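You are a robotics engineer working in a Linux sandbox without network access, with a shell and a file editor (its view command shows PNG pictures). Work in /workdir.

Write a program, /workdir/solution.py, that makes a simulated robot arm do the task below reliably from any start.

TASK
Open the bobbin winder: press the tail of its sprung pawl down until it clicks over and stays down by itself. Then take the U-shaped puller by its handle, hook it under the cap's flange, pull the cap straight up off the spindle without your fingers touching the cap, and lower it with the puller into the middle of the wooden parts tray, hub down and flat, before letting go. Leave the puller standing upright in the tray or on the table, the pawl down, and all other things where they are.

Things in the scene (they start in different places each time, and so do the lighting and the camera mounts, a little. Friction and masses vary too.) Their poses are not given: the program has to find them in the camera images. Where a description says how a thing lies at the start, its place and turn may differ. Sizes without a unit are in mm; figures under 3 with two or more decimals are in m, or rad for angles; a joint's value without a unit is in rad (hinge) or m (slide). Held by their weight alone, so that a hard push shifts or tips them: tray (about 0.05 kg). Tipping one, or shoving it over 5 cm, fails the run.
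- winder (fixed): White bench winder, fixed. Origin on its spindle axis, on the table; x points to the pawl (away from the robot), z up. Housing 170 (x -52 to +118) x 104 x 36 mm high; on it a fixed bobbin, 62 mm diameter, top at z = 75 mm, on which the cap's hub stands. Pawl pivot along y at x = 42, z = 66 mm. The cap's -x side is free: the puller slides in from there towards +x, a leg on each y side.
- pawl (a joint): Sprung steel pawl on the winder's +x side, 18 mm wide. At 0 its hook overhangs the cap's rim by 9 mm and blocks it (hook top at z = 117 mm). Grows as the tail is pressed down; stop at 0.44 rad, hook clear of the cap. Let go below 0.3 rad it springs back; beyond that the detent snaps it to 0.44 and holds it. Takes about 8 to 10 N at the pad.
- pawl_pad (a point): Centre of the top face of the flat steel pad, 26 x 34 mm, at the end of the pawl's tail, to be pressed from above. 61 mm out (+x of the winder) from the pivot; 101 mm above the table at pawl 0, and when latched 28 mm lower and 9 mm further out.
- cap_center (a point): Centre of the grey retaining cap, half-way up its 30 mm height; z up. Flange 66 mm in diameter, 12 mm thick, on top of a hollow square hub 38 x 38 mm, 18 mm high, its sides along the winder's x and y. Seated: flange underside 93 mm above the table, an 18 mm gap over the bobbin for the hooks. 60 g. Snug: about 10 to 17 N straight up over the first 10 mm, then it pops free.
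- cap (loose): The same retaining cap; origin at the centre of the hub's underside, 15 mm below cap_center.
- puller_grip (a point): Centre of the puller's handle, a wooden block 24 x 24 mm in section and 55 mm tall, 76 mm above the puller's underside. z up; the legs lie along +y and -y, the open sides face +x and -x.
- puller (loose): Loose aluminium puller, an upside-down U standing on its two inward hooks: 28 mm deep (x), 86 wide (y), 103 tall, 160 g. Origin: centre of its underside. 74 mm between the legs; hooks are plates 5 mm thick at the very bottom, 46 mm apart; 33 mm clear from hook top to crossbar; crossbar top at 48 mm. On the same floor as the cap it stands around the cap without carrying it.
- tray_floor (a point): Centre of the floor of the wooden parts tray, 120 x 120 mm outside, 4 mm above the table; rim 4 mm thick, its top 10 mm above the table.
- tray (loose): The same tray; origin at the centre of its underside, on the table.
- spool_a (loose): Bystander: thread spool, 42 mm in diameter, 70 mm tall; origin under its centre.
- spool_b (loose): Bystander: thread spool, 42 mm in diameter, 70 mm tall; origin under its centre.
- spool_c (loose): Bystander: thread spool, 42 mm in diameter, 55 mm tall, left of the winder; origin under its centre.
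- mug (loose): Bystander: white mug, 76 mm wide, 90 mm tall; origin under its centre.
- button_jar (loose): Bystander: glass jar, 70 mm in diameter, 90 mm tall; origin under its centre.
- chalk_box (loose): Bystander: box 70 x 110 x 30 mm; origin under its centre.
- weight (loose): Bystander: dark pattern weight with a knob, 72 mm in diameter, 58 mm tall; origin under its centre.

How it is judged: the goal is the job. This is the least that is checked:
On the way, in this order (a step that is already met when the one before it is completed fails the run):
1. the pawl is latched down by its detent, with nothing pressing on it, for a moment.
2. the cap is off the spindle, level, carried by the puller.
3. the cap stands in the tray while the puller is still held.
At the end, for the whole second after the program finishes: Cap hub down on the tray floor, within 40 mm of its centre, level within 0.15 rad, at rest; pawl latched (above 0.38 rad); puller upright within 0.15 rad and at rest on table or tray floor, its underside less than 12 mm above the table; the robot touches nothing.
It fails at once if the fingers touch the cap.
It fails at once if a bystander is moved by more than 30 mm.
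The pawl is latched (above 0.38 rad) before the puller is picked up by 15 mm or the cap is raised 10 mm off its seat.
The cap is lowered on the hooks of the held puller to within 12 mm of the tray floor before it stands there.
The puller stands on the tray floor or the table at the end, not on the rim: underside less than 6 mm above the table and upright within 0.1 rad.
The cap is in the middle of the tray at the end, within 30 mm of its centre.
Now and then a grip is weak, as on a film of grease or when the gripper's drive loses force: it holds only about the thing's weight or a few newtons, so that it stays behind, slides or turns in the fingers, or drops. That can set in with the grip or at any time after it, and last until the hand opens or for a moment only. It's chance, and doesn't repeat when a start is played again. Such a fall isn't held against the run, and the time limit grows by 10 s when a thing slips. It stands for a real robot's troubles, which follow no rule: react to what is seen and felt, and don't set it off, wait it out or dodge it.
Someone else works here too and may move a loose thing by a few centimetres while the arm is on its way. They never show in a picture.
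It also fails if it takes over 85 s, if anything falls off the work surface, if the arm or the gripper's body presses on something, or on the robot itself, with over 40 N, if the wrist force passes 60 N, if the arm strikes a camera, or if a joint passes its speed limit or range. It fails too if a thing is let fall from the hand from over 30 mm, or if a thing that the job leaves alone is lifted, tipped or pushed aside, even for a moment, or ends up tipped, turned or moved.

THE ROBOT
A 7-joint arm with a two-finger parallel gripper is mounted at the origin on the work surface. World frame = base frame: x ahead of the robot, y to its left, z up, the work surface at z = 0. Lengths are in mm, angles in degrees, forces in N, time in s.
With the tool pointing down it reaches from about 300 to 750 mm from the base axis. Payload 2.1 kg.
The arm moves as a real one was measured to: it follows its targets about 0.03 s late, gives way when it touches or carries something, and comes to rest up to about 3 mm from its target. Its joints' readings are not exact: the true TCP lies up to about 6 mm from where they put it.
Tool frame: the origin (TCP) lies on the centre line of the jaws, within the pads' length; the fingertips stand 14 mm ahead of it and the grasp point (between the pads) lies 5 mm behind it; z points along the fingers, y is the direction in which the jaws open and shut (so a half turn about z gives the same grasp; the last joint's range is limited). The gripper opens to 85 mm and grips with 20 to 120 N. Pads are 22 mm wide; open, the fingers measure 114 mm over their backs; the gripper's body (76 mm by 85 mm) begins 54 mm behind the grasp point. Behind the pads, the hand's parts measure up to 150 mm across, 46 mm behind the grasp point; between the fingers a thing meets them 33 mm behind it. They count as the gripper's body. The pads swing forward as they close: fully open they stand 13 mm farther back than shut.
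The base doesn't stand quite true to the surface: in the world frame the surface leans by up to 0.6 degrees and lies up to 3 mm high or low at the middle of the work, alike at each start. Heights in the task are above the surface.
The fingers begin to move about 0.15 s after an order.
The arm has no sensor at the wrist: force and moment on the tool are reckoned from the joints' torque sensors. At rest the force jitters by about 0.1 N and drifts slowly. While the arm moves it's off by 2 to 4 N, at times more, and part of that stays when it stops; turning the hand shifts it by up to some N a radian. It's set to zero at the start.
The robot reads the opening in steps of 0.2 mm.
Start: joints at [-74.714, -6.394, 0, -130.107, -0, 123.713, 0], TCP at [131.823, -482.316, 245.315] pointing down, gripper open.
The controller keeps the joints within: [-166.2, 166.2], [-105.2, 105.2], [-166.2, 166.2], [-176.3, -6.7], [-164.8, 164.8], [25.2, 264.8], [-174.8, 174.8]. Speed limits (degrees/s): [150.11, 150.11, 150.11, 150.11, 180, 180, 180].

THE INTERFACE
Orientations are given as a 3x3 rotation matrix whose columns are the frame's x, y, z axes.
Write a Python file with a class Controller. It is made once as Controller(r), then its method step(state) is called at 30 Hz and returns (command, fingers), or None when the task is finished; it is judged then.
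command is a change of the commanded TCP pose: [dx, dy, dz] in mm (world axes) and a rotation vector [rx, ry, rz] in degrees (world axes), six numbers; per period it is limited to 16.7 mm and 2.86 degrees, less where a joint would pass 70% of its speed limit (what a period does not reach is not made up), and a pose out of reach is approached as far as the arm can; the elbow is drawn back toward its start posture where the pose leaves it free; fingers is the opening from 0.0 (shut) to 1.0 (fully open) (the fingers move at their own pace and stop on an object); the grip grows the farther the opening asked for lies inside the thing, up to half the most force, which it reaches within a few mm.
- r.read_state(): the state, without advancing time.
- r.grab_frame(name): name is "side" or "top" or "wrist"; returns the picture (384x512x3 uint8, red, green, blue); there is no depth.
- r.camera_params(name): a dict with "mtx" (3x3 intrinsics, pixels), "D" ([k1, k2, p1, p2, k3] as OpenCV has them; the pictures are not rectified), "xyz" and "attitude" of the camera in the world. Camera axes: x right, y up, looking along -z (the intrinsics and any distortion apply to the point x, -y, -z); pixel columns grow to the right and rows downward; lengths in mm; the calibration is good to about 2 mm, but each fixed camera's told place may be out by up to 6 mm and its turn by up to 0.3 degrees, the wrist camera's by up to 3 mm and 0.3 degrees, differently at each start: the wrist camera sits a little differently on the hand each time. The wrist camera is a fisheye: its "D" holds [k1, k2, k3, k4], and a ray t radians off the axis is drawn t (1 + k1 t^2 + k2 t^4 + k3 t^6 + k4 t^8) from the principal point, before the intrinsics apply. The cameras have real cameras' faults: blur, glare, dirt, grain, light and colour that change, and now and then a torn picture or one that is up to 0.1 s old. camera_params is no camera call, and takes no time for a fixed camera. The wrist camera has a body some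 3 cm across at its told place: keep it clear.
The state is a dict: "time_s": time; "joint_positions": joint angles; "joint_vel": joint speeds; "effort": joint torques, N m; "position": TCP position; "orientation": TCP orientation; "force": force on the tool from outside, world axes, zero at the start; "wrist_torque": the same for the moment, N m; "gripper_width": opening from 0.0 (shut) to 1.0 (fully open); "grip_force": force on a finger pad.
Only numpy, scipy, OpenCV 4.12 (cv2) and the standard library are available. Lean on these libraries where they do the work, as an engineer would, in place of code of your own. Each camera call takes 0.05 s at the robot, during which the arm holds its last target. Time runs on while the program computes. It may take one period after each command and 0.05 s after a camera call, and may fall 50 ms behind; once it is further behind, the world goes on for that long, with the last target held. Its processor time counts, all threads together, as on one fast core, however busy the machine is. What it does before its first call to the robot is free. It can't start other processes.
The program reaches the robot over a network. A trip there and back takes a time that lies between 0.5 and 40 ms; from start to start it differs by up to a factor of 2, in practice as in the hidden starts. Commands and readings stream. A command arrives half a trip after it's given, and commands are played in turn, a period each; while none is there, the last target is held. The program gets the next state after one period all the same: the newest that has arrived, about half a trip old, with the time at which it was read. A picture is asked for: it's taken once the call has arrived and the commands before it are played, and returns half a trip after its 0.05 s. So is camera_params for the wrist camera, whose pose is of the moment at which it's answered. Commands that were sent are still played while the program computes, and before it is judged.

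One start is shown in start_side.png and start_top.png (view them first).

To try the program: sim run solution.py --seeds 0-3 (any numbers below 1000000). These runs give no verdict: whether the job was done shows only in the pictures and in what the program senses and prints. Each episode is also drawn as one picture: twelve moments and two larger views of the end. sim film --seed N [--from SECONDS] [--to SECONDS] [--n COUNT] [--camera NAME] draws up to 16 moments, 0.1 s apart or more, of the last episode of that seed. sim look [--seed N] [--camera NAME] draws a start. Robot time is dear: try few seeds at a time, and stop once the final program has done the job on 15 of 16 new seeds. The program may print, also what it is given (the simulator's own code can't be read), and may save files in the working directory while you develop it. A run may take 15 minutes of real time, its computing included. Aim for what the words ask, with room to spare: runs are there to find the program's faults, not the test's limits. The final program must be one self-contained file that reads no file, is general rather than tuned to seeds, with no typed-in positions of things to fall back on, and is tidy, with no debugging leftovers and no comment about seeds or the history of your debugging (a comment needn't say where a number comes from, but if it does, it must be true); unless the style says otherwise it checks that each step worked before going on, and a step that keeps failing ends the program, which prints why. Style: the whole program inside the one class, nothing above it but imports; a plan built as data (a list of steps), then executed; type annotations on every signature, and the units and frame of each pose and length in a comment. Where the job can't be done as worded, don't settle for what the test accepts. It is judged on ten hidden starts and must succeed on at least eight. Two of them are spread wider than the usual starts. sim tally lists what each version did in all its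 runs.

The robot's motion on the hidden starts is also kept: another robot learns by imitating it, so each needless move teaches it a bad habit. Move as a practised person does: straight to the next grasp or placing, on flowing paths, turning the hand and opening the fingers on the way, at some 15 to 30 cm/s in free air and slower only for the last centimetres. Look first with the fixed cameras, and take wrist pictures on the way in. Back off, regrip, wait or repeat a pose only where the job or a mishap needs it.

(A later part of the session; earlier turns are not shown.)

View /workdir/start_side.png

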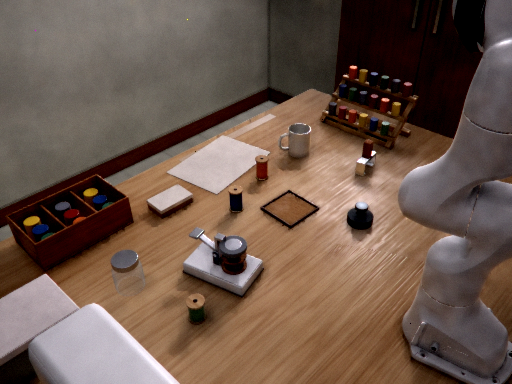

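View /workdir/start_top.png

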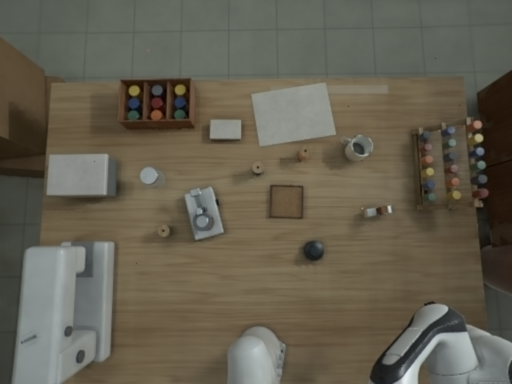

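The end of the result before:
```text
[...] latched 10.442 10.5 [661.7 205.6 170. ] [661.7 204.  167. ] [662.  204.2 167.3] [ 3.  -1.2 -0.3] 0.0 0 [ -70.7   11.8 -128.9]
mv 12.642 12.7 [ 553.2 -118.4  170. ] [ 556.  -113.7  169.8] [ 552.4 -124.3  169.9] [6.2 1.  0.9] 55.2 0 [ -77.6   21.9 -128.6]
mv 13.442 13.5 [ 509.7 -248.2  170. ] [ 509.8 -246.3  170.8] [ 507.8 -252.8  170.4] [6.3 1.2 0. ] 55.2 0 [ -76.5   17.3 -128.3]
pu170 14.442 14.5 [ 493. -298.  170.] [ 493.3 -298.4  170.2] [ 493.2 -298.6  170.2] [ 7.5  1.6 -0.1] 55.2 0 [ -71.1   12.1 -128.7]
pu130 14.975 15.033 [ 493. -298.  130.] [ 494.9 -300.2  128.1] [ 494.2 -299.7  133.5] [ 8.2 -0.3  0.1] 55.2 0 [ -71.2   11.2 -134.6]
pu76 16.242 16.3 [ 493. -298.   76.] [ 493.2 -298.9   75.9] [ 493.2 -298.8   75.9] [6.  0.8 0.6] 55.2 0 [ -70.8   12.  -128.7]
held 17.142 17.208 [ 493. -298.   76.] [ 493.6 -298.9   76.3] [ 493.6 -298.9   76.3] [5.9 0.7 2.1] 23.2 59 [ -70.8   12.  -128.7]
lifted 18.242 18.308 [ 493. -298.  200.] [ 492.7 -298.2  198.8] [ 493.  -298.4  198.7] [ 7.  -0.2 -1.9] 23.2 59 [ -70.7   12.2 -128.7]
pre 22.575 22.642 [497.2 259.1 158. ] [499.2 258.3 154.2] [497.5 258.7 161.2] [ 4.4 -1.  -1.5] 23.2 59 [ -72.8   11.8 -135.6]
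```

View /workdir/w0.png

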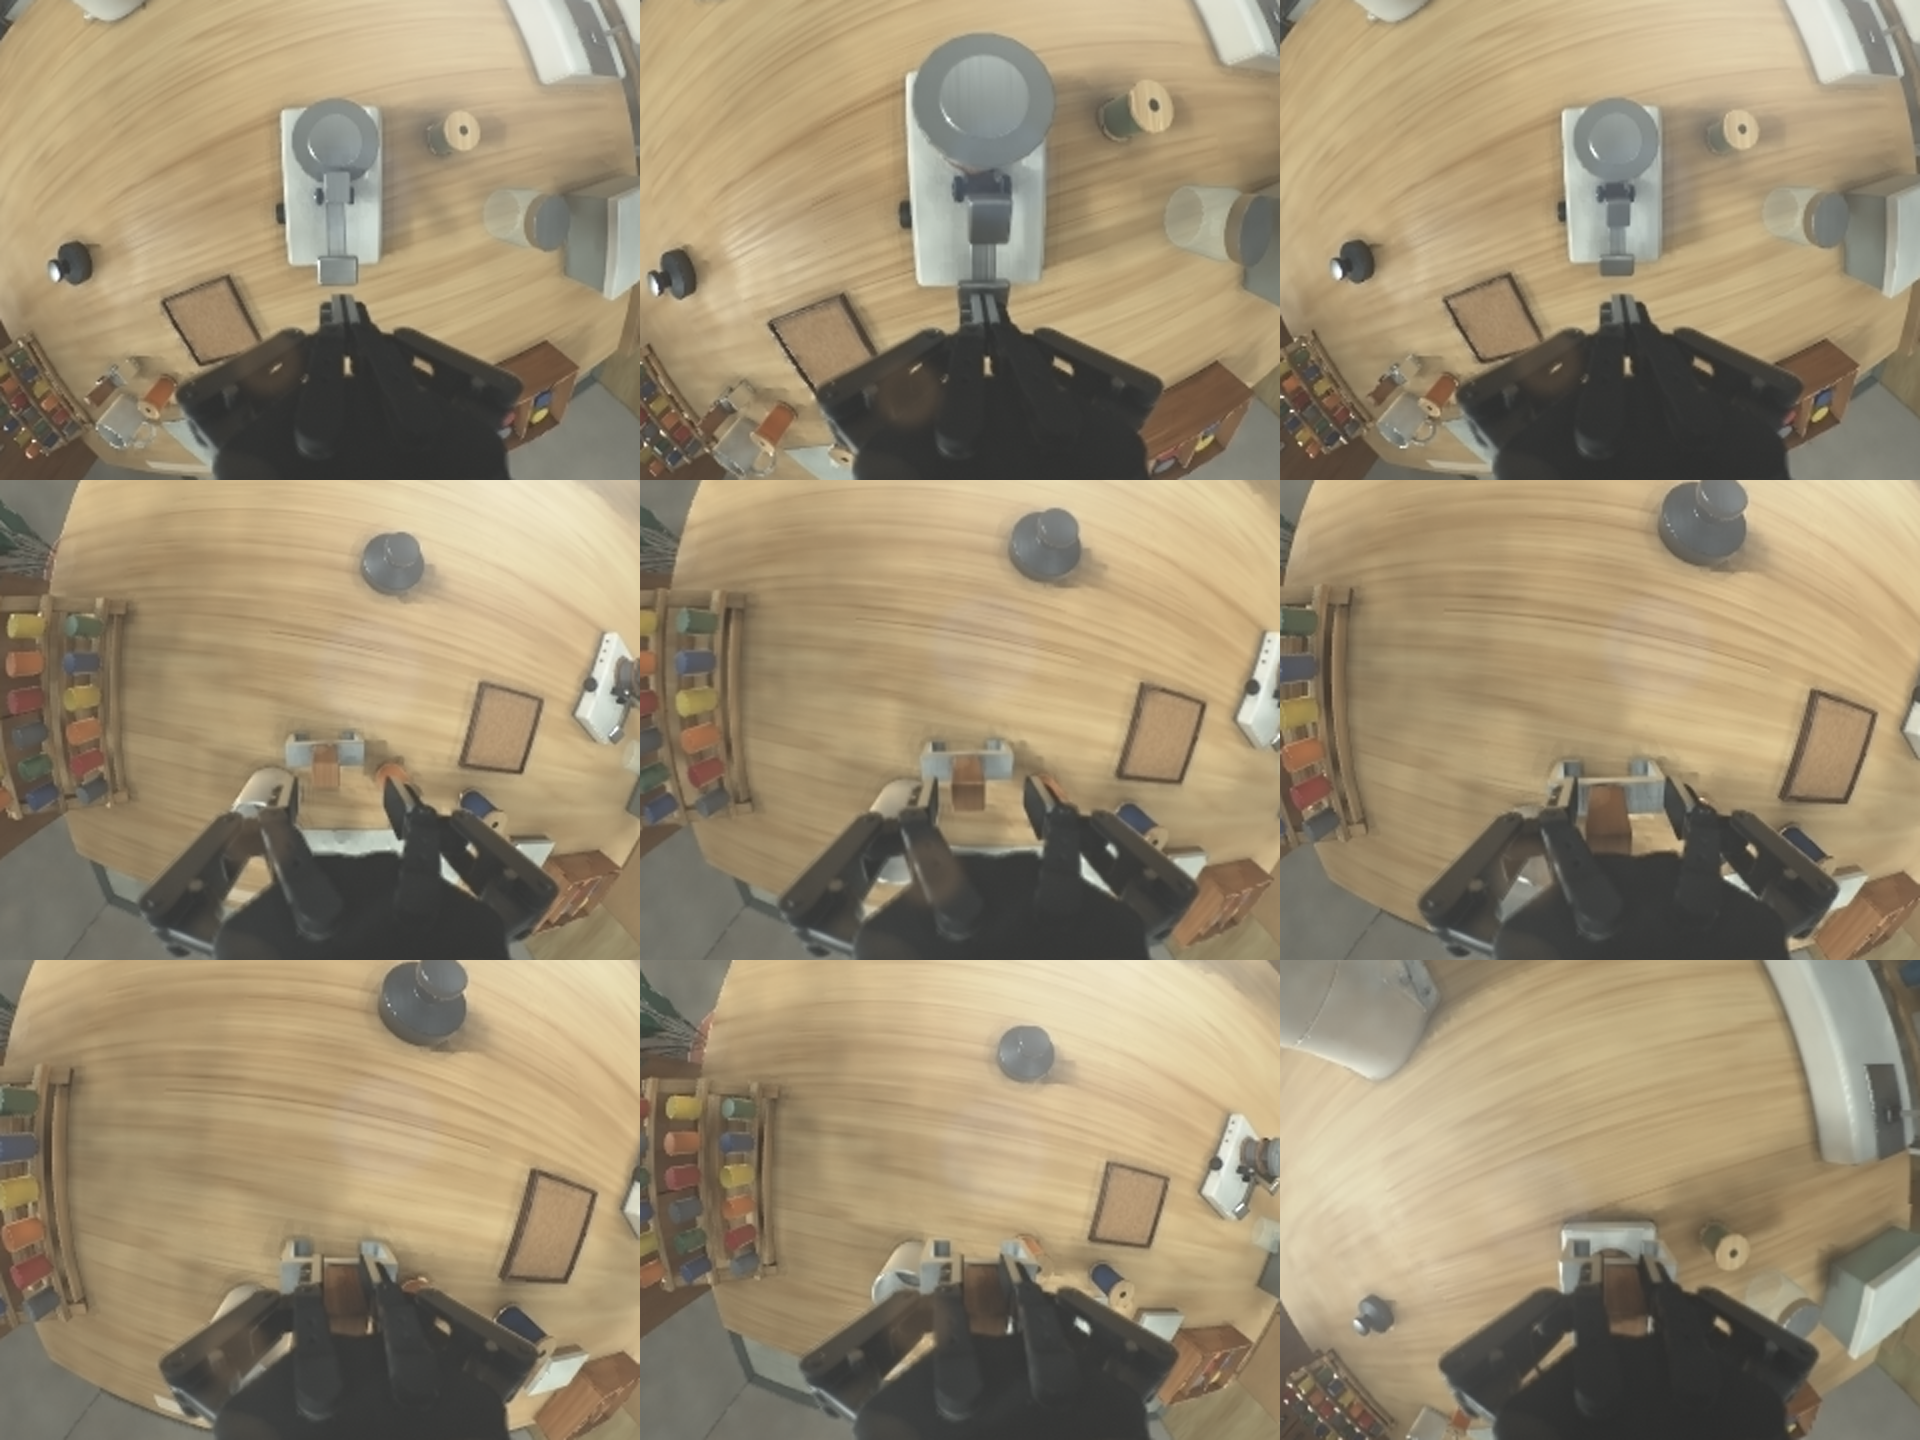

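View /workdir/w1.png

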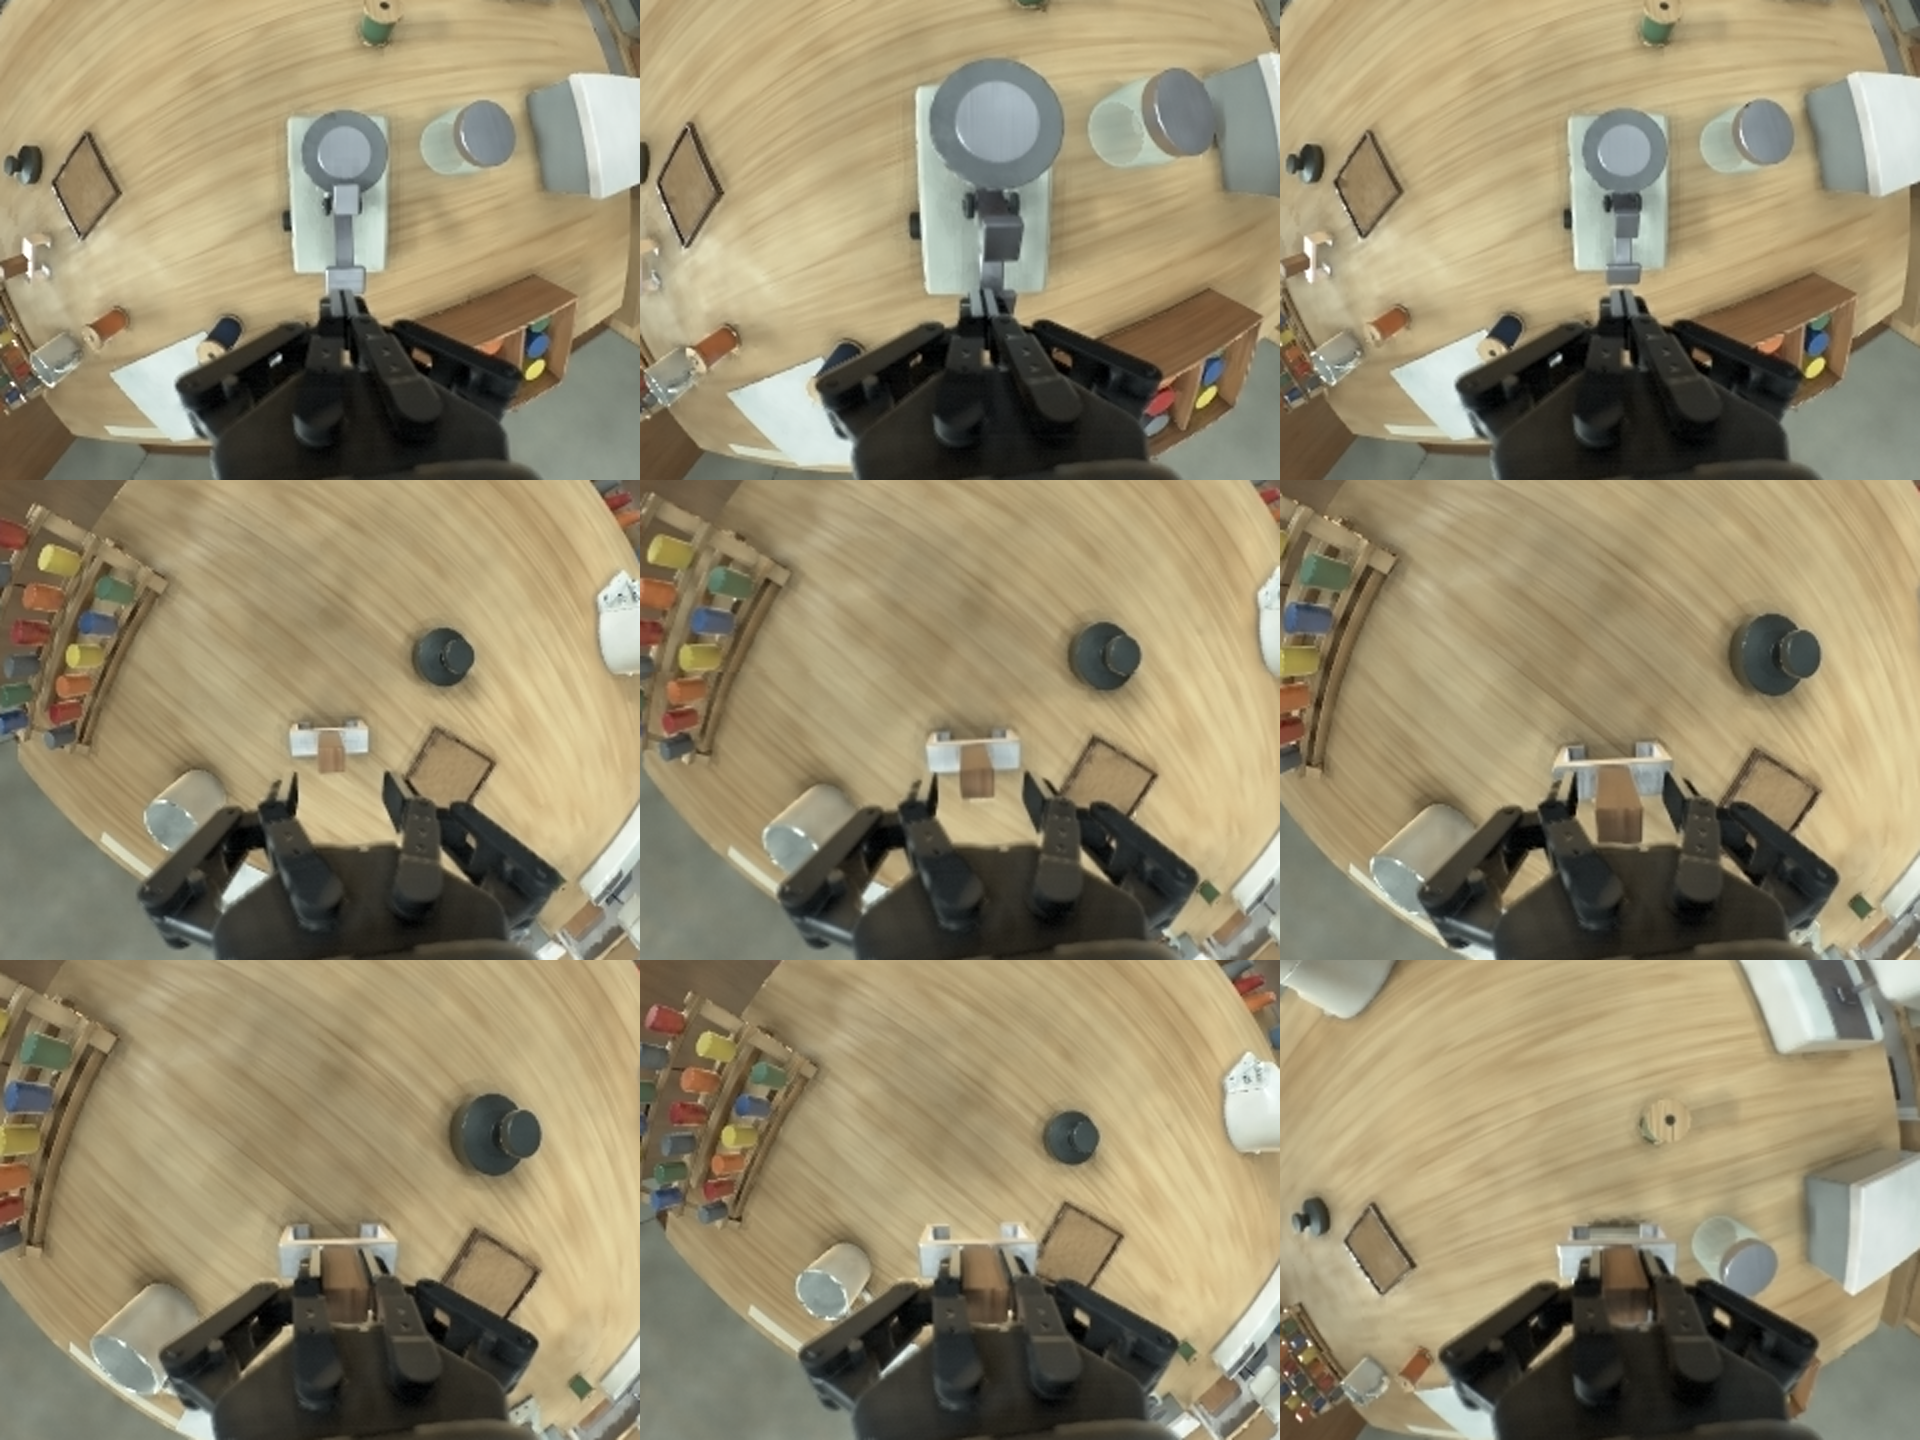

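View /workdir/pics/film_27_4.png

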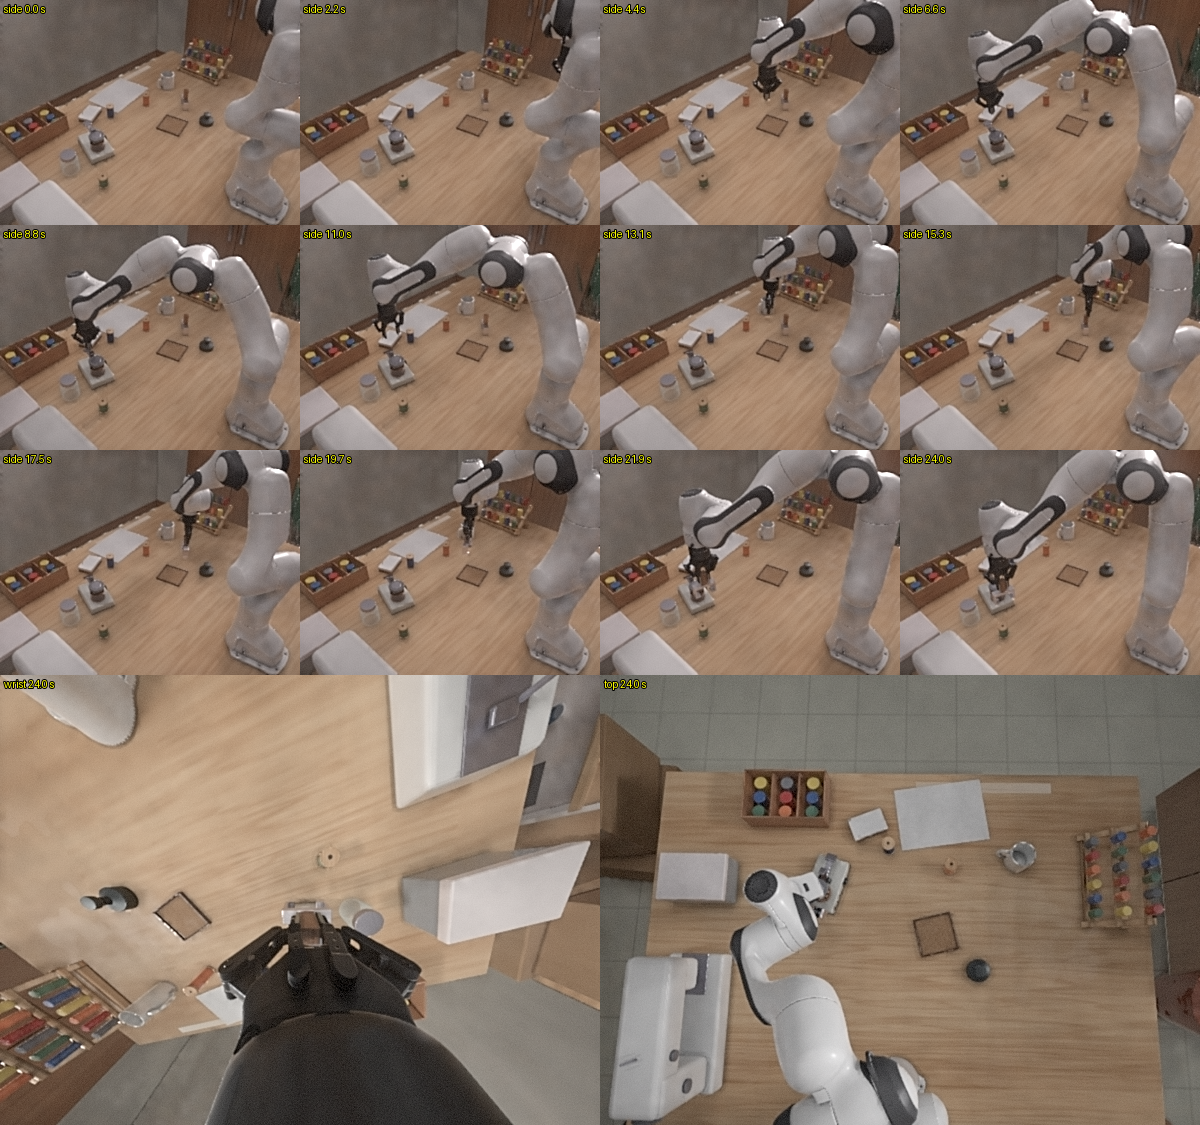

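```bash
cd /workdir; cat > core.py <<'E'
import itertools
from collections import deque
from typing import Any, Callable, Generator, NamedTuple, Sequence

import cv2
import numpy as np
from scipy.spatial.transform import Rotation


class Controller:
    class View(NamedTuple):
        """One picture with all that is needed to measure in it."""
        image: np.ndarray    # logarithm of red, green, blue
        lens: dict           # "mtx" and "D" as the robot tells them
        camera: np.ndarray   # camera in the world; x right, y down, z ahead
        hand: np.ndarray | None   # hand in the world; None for a fixed camera
        clear: np.ndarray    # 1 where the gripper does not hide the scene

    class Shape(NamedTuple):
        """A thing's geometry in its own frame, mm."""
        boxes: list   # x0, x1, y0, y1, z0, z1
        rings: list   # radius, z: level circles about the z axis

    WINDER = Shape([(-52, 118, -52, 52, 0, 36)], [(33, 105), (20, 105)])
    CAP = Shape([], [(33, 30), (20, 30)])
    PAWL = Shape([(48, 74, -17, 17, 31, 35), (-18, 9, -9, 9, 41, 51)], [])
    PULLER = Shape([(-14, 14, -43, 43, 38, 48), (-12, 12, -12, 12, 48, 103),
                    (-14, 14, 23, 37, 0, 5), (-14, 14, -37, -23, 0, 5),
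                    (-14, 14, 37, 43, 0, 38), (-14, 14, -43, -37, 0, 38)], [])
    TRAY = Shape([(-60, 60, -60, 60, 8, 8), (-56, 56, -56, 56, 8, 8)], [])

    @staticmethod
    def pose(xyz: Sequence[float] = (0, 0, 0), angles: Sequence[float] = (0, 0, 0)) -> np.ndarray:
        matrix = np.eye(4)
        matrix[:3, :3] = Rotation.from_euler("ZYX", angles, degrees=True).as_matrix()
        matrix[:3, 3] = xyz
        return matrix

    @staticmethod
    def coordinates(pose: np.ndarray) -> np.ndarray:
        return np.r_[pose[:3, 3], Rotation.from_matrix(pose[:3, :3]).as_euler("ZYX", degrees=True)]

    @staticmethod
    def carry(pose: np.ndarray, points: np.ndarray) -> np.ndarray:
        return points @ pose[:3, :3].T + pose[:3, 3]

    def project(self, view: View, points: np.ndarray) -> np.ndarray:
        rays = self.carry(np.linalg.inv(view.camera), points)
        mtx, dist = view.lens["mtx"], view.lens["D"]
        if view.hand is None:
            return cv2.projectPoints(rays, np.zeros(3), np.zeros(3), mtx, dist)[0][:, 0]
        return cv2.fisheye.distortPoints((rays[:, :2] / np.maximum(rays[:, 2:], 1))[None], mtx, dist)[0]

    def make_view(self, picture, lens, camera, hand=None, width=0):
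        view = self.View(cv2.log(picture.astype(np.float32) + 12), lens, camera, hand,
                         np.ones(picture.shape[:2], np.float32))
        if hand is not None:
            half = width / 2
            boxes = [(-40, 40, -45, 45, 48, 110)]
            for side in (1, -1):
                boxes += [(-12, 12, side * (half - 1), side * (half + 9), -14, 30),
                          (-17, 17, side * (half - 2), side * (half + 28), 24, 50),
                          (-20, 20, side * 10, side * 72, 42, 80)]
            for box in boxes:
                corners = np.array(list(itertools.product(box[0:2], box[2:4], box[4:6])), float)
                pixels = self.project(view, self.carry(hand, corners)).astype(np.int32)
                cv2.fillConvexPoly(view.clear, cv2.convexHull(pixels), 0)
        return view

    @staticmethod
    def edges(shape: Shape, pitch: float) -> tuple[np.ndarray, np.ndarray]:
        points, tangents = [], []
        for box in shape.boxes:
            spans = np.reshape(box, (3, 2)).astype(float)
            for axis, (low, high) in enumerate(spans):
                count = int((high - low) / pitch)
                levels = [np.unique(span) for span in spans]
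                levels[axis] = low + (np.arange(count) + 0.5) * (high - low) / max(count, 1)
                points += itertools.product(*levels)
                tangents += [np.eye(3)[axis]] * (len(points) - len(tangents))
        for radius, z in shape.rings:
            for a in np.linspace(0, 2 * np.pi, int(2 * np.pi * radius / pitch), endpoint=False):
                points.append((radius * np.cos(a), radius * np.sin(a), z))
                tangents.append((-np.sin(a), np.cos(a), 0))
        return np.array(points), np.array(tangents)

    def unhidden(self, points, eye, shape):
        rays = eye - points
        rays = rays / np.linalg.norm(rays, axis=1, keepdims=True) + 1e-9
        seen = np.ones(len(points), bool)
        for box in shape.boxes:
            reach = (np.reshape(box, (3, 2)).T[:, None] - points) / rays
            seen &= reach.max(0).min(1) < np.maximum(reach.min(0).max(1), 0) + 0.3
        for radius, z in shape.rings:
            crossing = points + rays * ((z - points[:, 2]) / rays[:, 2])[:, None]
            seen &= (points[:, 2] >= z) | (np.hypot(*crossing[:, :2].T) > radius)
        return seen

    def fit(self, view, shape, guess, spread, widths=(3, 2, 1.5, 1, 1), cover=None):
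        points, tangents = self.edges(shape, 3)
        seen = self.unhidden(points, (np.linalg.inv(guess) @ view.camera)[:3, 3], shape)
        if cover is not None:
            local = np.linalg.inv(cover[1])
            seen &= self.unhidden(self.carry(local @ guess, points), (local @ view.camera)[:3, 3], cover[0])
        pixels = self.project(view, self.carry(guess, points)).astype(np.float32)
        seen &= cv2.remap(view.clear, pixels[None], None, cv2.INTER_NEAREST)[0] > 0
        points, tangents = points[seen], tangents[seen]
        self.dbg=points
        if len(points) < 12:
            return guess, 0.0
        spread = np.asarray(spread, float)
        axes = np.eye(3)
        nudges = [np.zeros(3), tangents, *axes, *(np.radians(np.cross(a, points)) for a in axes[::-1])]
        probes = np.concatenate([points + nudge for nudge in nudges])
        offsets = np.arange(-7, 7.1, 0.25)
        change = np.zeros(6)
        for width in widths:
            pose = guess @ self.pose(change[:3], change[3:])
            pixels = self.project(view, self.carry(pose, probes)).reshape(8, -1, 2)
            along = pixels[1] - pixels[0]
            length = np.linalg.norm(along, axis=1)
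            normal = along[:, ::-1] * (1, -1) / (length[:, None] + 1e-9)
            slope = np.einsum("kni,ni->nk", pixels[2:] - pixels[0], normal)
            grid = (pixels[0][:, None] + normal[:, None] * offsets[:, None]).astype(np.float32)
            profile = cv2.remap(view.image, grid, None, cv2.INTER_CUBIC, borderMode=cv2.BORDER_REPLICATE)
            strength = np.linalg.norm(profile[:, 6:] - profile[:, :-6], axis=2)
            peak = (strength[:, 1:-1] >= strength[:, 2:]) & (strength[:, 1:-1] >= strength[:, :-2])
            merit = peak * strength[:, 1:-1] ** 2 / (strength[:, 1:-1] ** 2 + 0.15 ** 2)
            best = (merit * np.exp(-0.5 * (offsets[4:-4] / width) ** 2)).argmax(1)
            error, merit = offsets[4:-4][best], merit[np.arange(len(best)), best]
            rows, start = slope * spread, np.divide(change, spread, out=np.zeros(6), where=spread > 0)
            step = np.zeros(6)
            for _ in range(3):
                weight = merit * length / length.max() / (1 + (2 * (error - rows @ step) / width) ** 2)
                step = np.linalg.solve((rows.T * weight) @ rows + np.eye(6), (rows.T * weight) @ error - start)
            change += step * spread
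        match = np.average(merit * np.exp(-(error - rows @ step) ** 2), weights=length)
        return guess @ self.pose(change[:3], change[3:]), float(match)
E
cat > t1.py <<'E'
import pickle,glob,cv2,numpy as np,time
from core import Controller
np.set_printoptions(precision=1,suppress=True,linewidth=150)
c=Controller()
def T(R,p): M=np.eye(4);M[:3,:3]=R*[1,-1,-1];M[:3,3]=p;return M
def draw(v,im,pose,pts,s=5,h=50):
    u=c.project(v,c.carry(pose,pts));m=np.rint((u.min(0)+u.max(0))/2)
    o=cv2.resize(cv2.getRectSubPix(im,(2*h+1,2*h+1),tuple(m)),None,fx=s,fy=s,interpolation=cv2.INTER_CUBIC)[...,::-1].copy()
    for q in (u-m+h+.5)*s-.5: cv2.circle(o,tuple(np.rint(q).astype(int)),1,(0,0,255),-1)
    return o
if __name__=='__main__':
  O=[]
  for f in sorted(glob.glob('data/e_*')):
    e=pickle.load(open(f,'rb'));p0=e['pics'][0];X=np.linalg.inv(T(p0['st']['orientation'],p0['st']['position']))@T(p0['p']['attitude'],p0['p']['xyz'])
    w,pu,tr=e['co']
    for i,p in enumerate(e['pics'][1:]):
      for k in('st','after'):
        H=T(p[k]['orientation'],p[k]['position']);t=time.time();v=c.make_view(p['im'],p['p'],H@X,H,p['st']['gripper_width']*85)
        if i<7: sh,g=c.WINDER,c.pose([w[0],w[1],0],[w[2],0,0])
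        elif i<13: sh,g=c.PULLER,c.pose([pu[0],pu[1],0],[pu[2],0,0])@c.pose([10,-10,0] if pu[0]==607 else [0,0,0])
        else: sh,g=c.PULLER,H@c.pose([3,0,-76])
        P,m=c.fit(v,sh,g,[8,8,5,5,0,0],(5,4,3,2,1.5,1,1))
        print(p['tag'],k,c.coordinates(P)[:4],round(m,2),c.coordinates(np.linalg.inv(H)@P)[:4],round(time.time()-t,3))
      if p['tag'] in('abovepad','pressed','pu130','held','pre','pu170'): O.append(draw(v,p['im'],P,c.dbg,*((3,75) if i<7 else(6,37)))[:450,:450])
  cv2.imwrite('a.png',np.vstack([np.hstack(O[i*4:i*4+4]) for i in range(3)]))
E
python3 t1.py
```

View /workdir/a.png

```text
mv st [413.9 198.   -5.9 -16. ] 0.56 [-132.8  233.4 -199.2   22. ] 0.017
mv after [417.1 207.1  -6.5 -15.5] 0.56 [-132.6  233.  -198.8   22. ] 0.013
mv st [411.4 194.2  -2.1 -17.2] 0.38 [ -94.9   98.4 -180.1    9.4] 0.012
mv after [414.1 198.9  -0.9 -17.6] 0.4 [ -94.5   96.8 -177.9    8.8] 0.012
mv st [410.1 195.1  -2.9 -16.6] 0.6 [-102.4   15.8 -170.1    3. ] 0.011
mv after [411.6 197.4  -3.5 -16.5] 0.59 [-102.5   15.8 -170.4    3. ] 0.01
abovepad st [409.6 195.6  -2.7 -16.4] 0.65 [-108.4   -0.8 -167.2    1.7] 0.011
abovepad after [409.8 195.4  -2.7 -16.4] 0.65 [-108.4   -0.8 -167.2    1.7] 0.011
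nearpad st [409.1 195.6  -2.7 -16.2] 0.6 [-111.1   -1.8 -129.7    1.8] 0.013
nearpad after [408.3 195.7   1.  -16.4] 0.6 [-111.1   -1.6 -129.8    1.6] 0.01
pressed st [408.5 195.7  -1.5 -16.1] 0.6 [-115.    -0.5  -91.4    2. ] 0.01
pressed after [408.5 195.8  -1.6 -16.2] 0.6 [-115.    -0.5  -91.5    1.9] 0.009
latched st [409.7 195.7  -3.  -16. ] 0.68 [-110.3    0.  -171.3    2.1] 0.011
latched after [410.  195.8  -2.9 -16. ] 0.68 [-110.3   -0.  -171.3    2.1] 0.012
mv st [ 615.5 -278.6   -5.9   11.6] 0.55 [  42.8 -157.5 -177.    11.8] 0.012
mv after [ 617.  -285.4   -3.4   11.9] 0.55 [  41.8 -155.7 -174.2   11.9] 0.011
mv st [ 627.9 -280.2    0.5   13.1] 0.57 [  25.3  -52.7 -170.     6.2] 0.011
mv after [ 628.9 -287.3    0.5   13. ] 0.57 [  25.2  -52.8 -169.8    6.1] 0.011
pu170 st [ 629.  -281.8   -1.1   12.2] 0.57 [  20.3   -7.7 -171.1    2.3] 0.011
pu170 after [ 629.1 -281.5   -1.1   12.4] 0.57 [  20.3   -7.7 -171.1    2.4] 0.012
pu130 st [ 628.7 -281.8    0.3   11.9] 0.55 [  18.    -6.3 -128.8    1.9] 0.01
pu130 after [ 628.3 -281.2    3.4   12. ] 0.55 [  18.6   -6.3 -130.4    2. ] 0.01
pu76 st [ 627.9 -281.8    0.6   14.5] 0.48 [ 19.8  -7.6 -75.1   4.5] 0.008
pu76 after [ 627.9 -281.7    0.4   14.5] 0.46 [ 19.8  -7.6 -75.3   4.5] 0.007
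held st [ 627.2 -277.8    0.9    4.8] 0.41 [ 19.4  -3.4 -75.3  -5.2] 0.007
held after [ 627.1 -277.9    1.     4.6] 0.41 [ 19.4  -3.5 -75.1  -5.4] 0.007
lifted st [ 613.6 -275.2  122.    10.1] 0.22 [  7.6   0.8 -76.2   0.1] 0.008
lifted after [ 614.  -275.3  122.    10.1] 0.22 [  7.6   0.8 -76.2   0.1] 0.008
pre st [358.2 213.6  78.5 -16.9] 0.28 [  6.5  -1.3 -77.5   1.2] 0.009
pre after [356.8 214.1  82.7 -16.8] 0.28 [  6.5  -1.3 -77.5   1.2] 0.011
mv st [569.3 243.6  -1.9 -16.4] 0.52 [ -96.8  286.6 -196.7   21.9] 0.017
mv after [571.  244.4  -3.3 -19.6] 0.47 [ -93.3  276.9 -196.9   18.2] 0.015
mv st [566.3 236.    4.4 -18.2] 0.53 [ -70.6  117.2 -173.4    8.5] 0.011
mv after [560.  245.5  -4.8 -17.4] 0.38 [ -81.   114.3 -181.7    9. ] 0.012
mv st [567.5 241.   -2.4 -16.9] 0.73 [ -90.9   25.1 -169.1    2.8] 0.012
mv after [569.6 243.4  -2.7 -16.7] 0.73 [ -90.9   25.2 -169.1    2.8] 0.011
abovepad st [567.2 241.5  -3.5 -16.8] 0.74 [ -99.6    6.1 -167.7    1.3] 0.011
abovepad after [567.3 241.5  -3.5 -16.8] 0.74 [ -99.6    6.1 -167.7    1.3] 0.011
nearpad st [566.8 241.6  -3.1 -16.6] 0.72 [-100.8    5.2 -130.7    1.5] 0.011
nearpad after [566.7 241.7   0.8 -16.6] 0.7 [-100.9    5.2 -130.8    1.5] 0.013
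pressed st [566.6 241.5  -1.8 -16.6] 0.75 [-104.2    6.3  -97.     1.6] 0.01
pressed after [566.7 241.5  -1.8 -16.6] 0.76 [-104.2    6.2  -97.     1.6] 0.01
latched st [567.5 241.2  -2.2 -16.5] 0.74 [-101.1    6.5 -169.2    1.6] 0.011
latched after [567.9 241.5  -2.1 -16.5] 0.74 [-101.2    6.5 -169.2    1.7] 0.011
mv st [ 501.7 -298.    -3.5   40.7] 0.57 [-109.4 -156.8 -174.4   22.2] 0.013
mv after [ 500.4 -308.3   -2.8   41.4] 0.57 [-109.1 -156.2 -173.4   22.2] 0.013
mv st [ 501.1 -296.2   -3.5   43.5] 0.72 [ -34.7  -35.9 -174.4    9.8] 0.012
mv after [ 499.6 -302.6   -3.5   43.9] 0.71 [ -34.7  -35.8 -174.1    9.8] 0.014
pu170 st [ 500.9 -296.8   -5.    42.7] 0.71 [   6.8   -3.  -175.2    2.6] 0.013
pu170 after [ 500.9 -297.    -5.1   42.5] 0.7 [   6.8   -3.1 -175.3    2.5] 0.012
pu130 st [ 501.8 -296.3   -2.9   42.7] 0.65 [   7.8   -0.4 -130.9    2.8] 0.012
pu130 after [ 501.  -295.6    1.3   42.3] 0.63 [   7.7   -0.5 -132.3    2.4] 0.016
pu76 st [ 501.  -296.9   -1.8   43. ] 0.77 [  7.2  -3.4 -77.8   3.2] 0.01
pu76 after [ 501.  -296.9   -1.9   43. ] 0.78 [  7.2  -3.4 -77.8   3.2] 0.009
held st [ 498.8 -294.1   -1.3   41. ] 0.74 [  6.9   0.5 -77.7   1. ] 0.009
held after [ 498.8 -294.1   -1.4   41. ] 0.74 [  6.9   0.5 -77.7   1. ] 0.009
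lifted st [ 498.7 -292.   125.9   41. ] 0.55 [  8.5   0.8 -72.9   1. ] 0.009
lifted after [ 499.1 -292.2  125.8   41. ] 0.55 [  8.5   0.8 -72.9   1. ] 0.008
pre st [511.8 255.1  75.4 -16.9] 0.51 [ 12.7   0.6 -78.8   1. ] 0.009
pre after [510.2 255.3  82.4 -16.9] 0.51 [ 12.7   0.6 -78.8   1. ] 0.008
```

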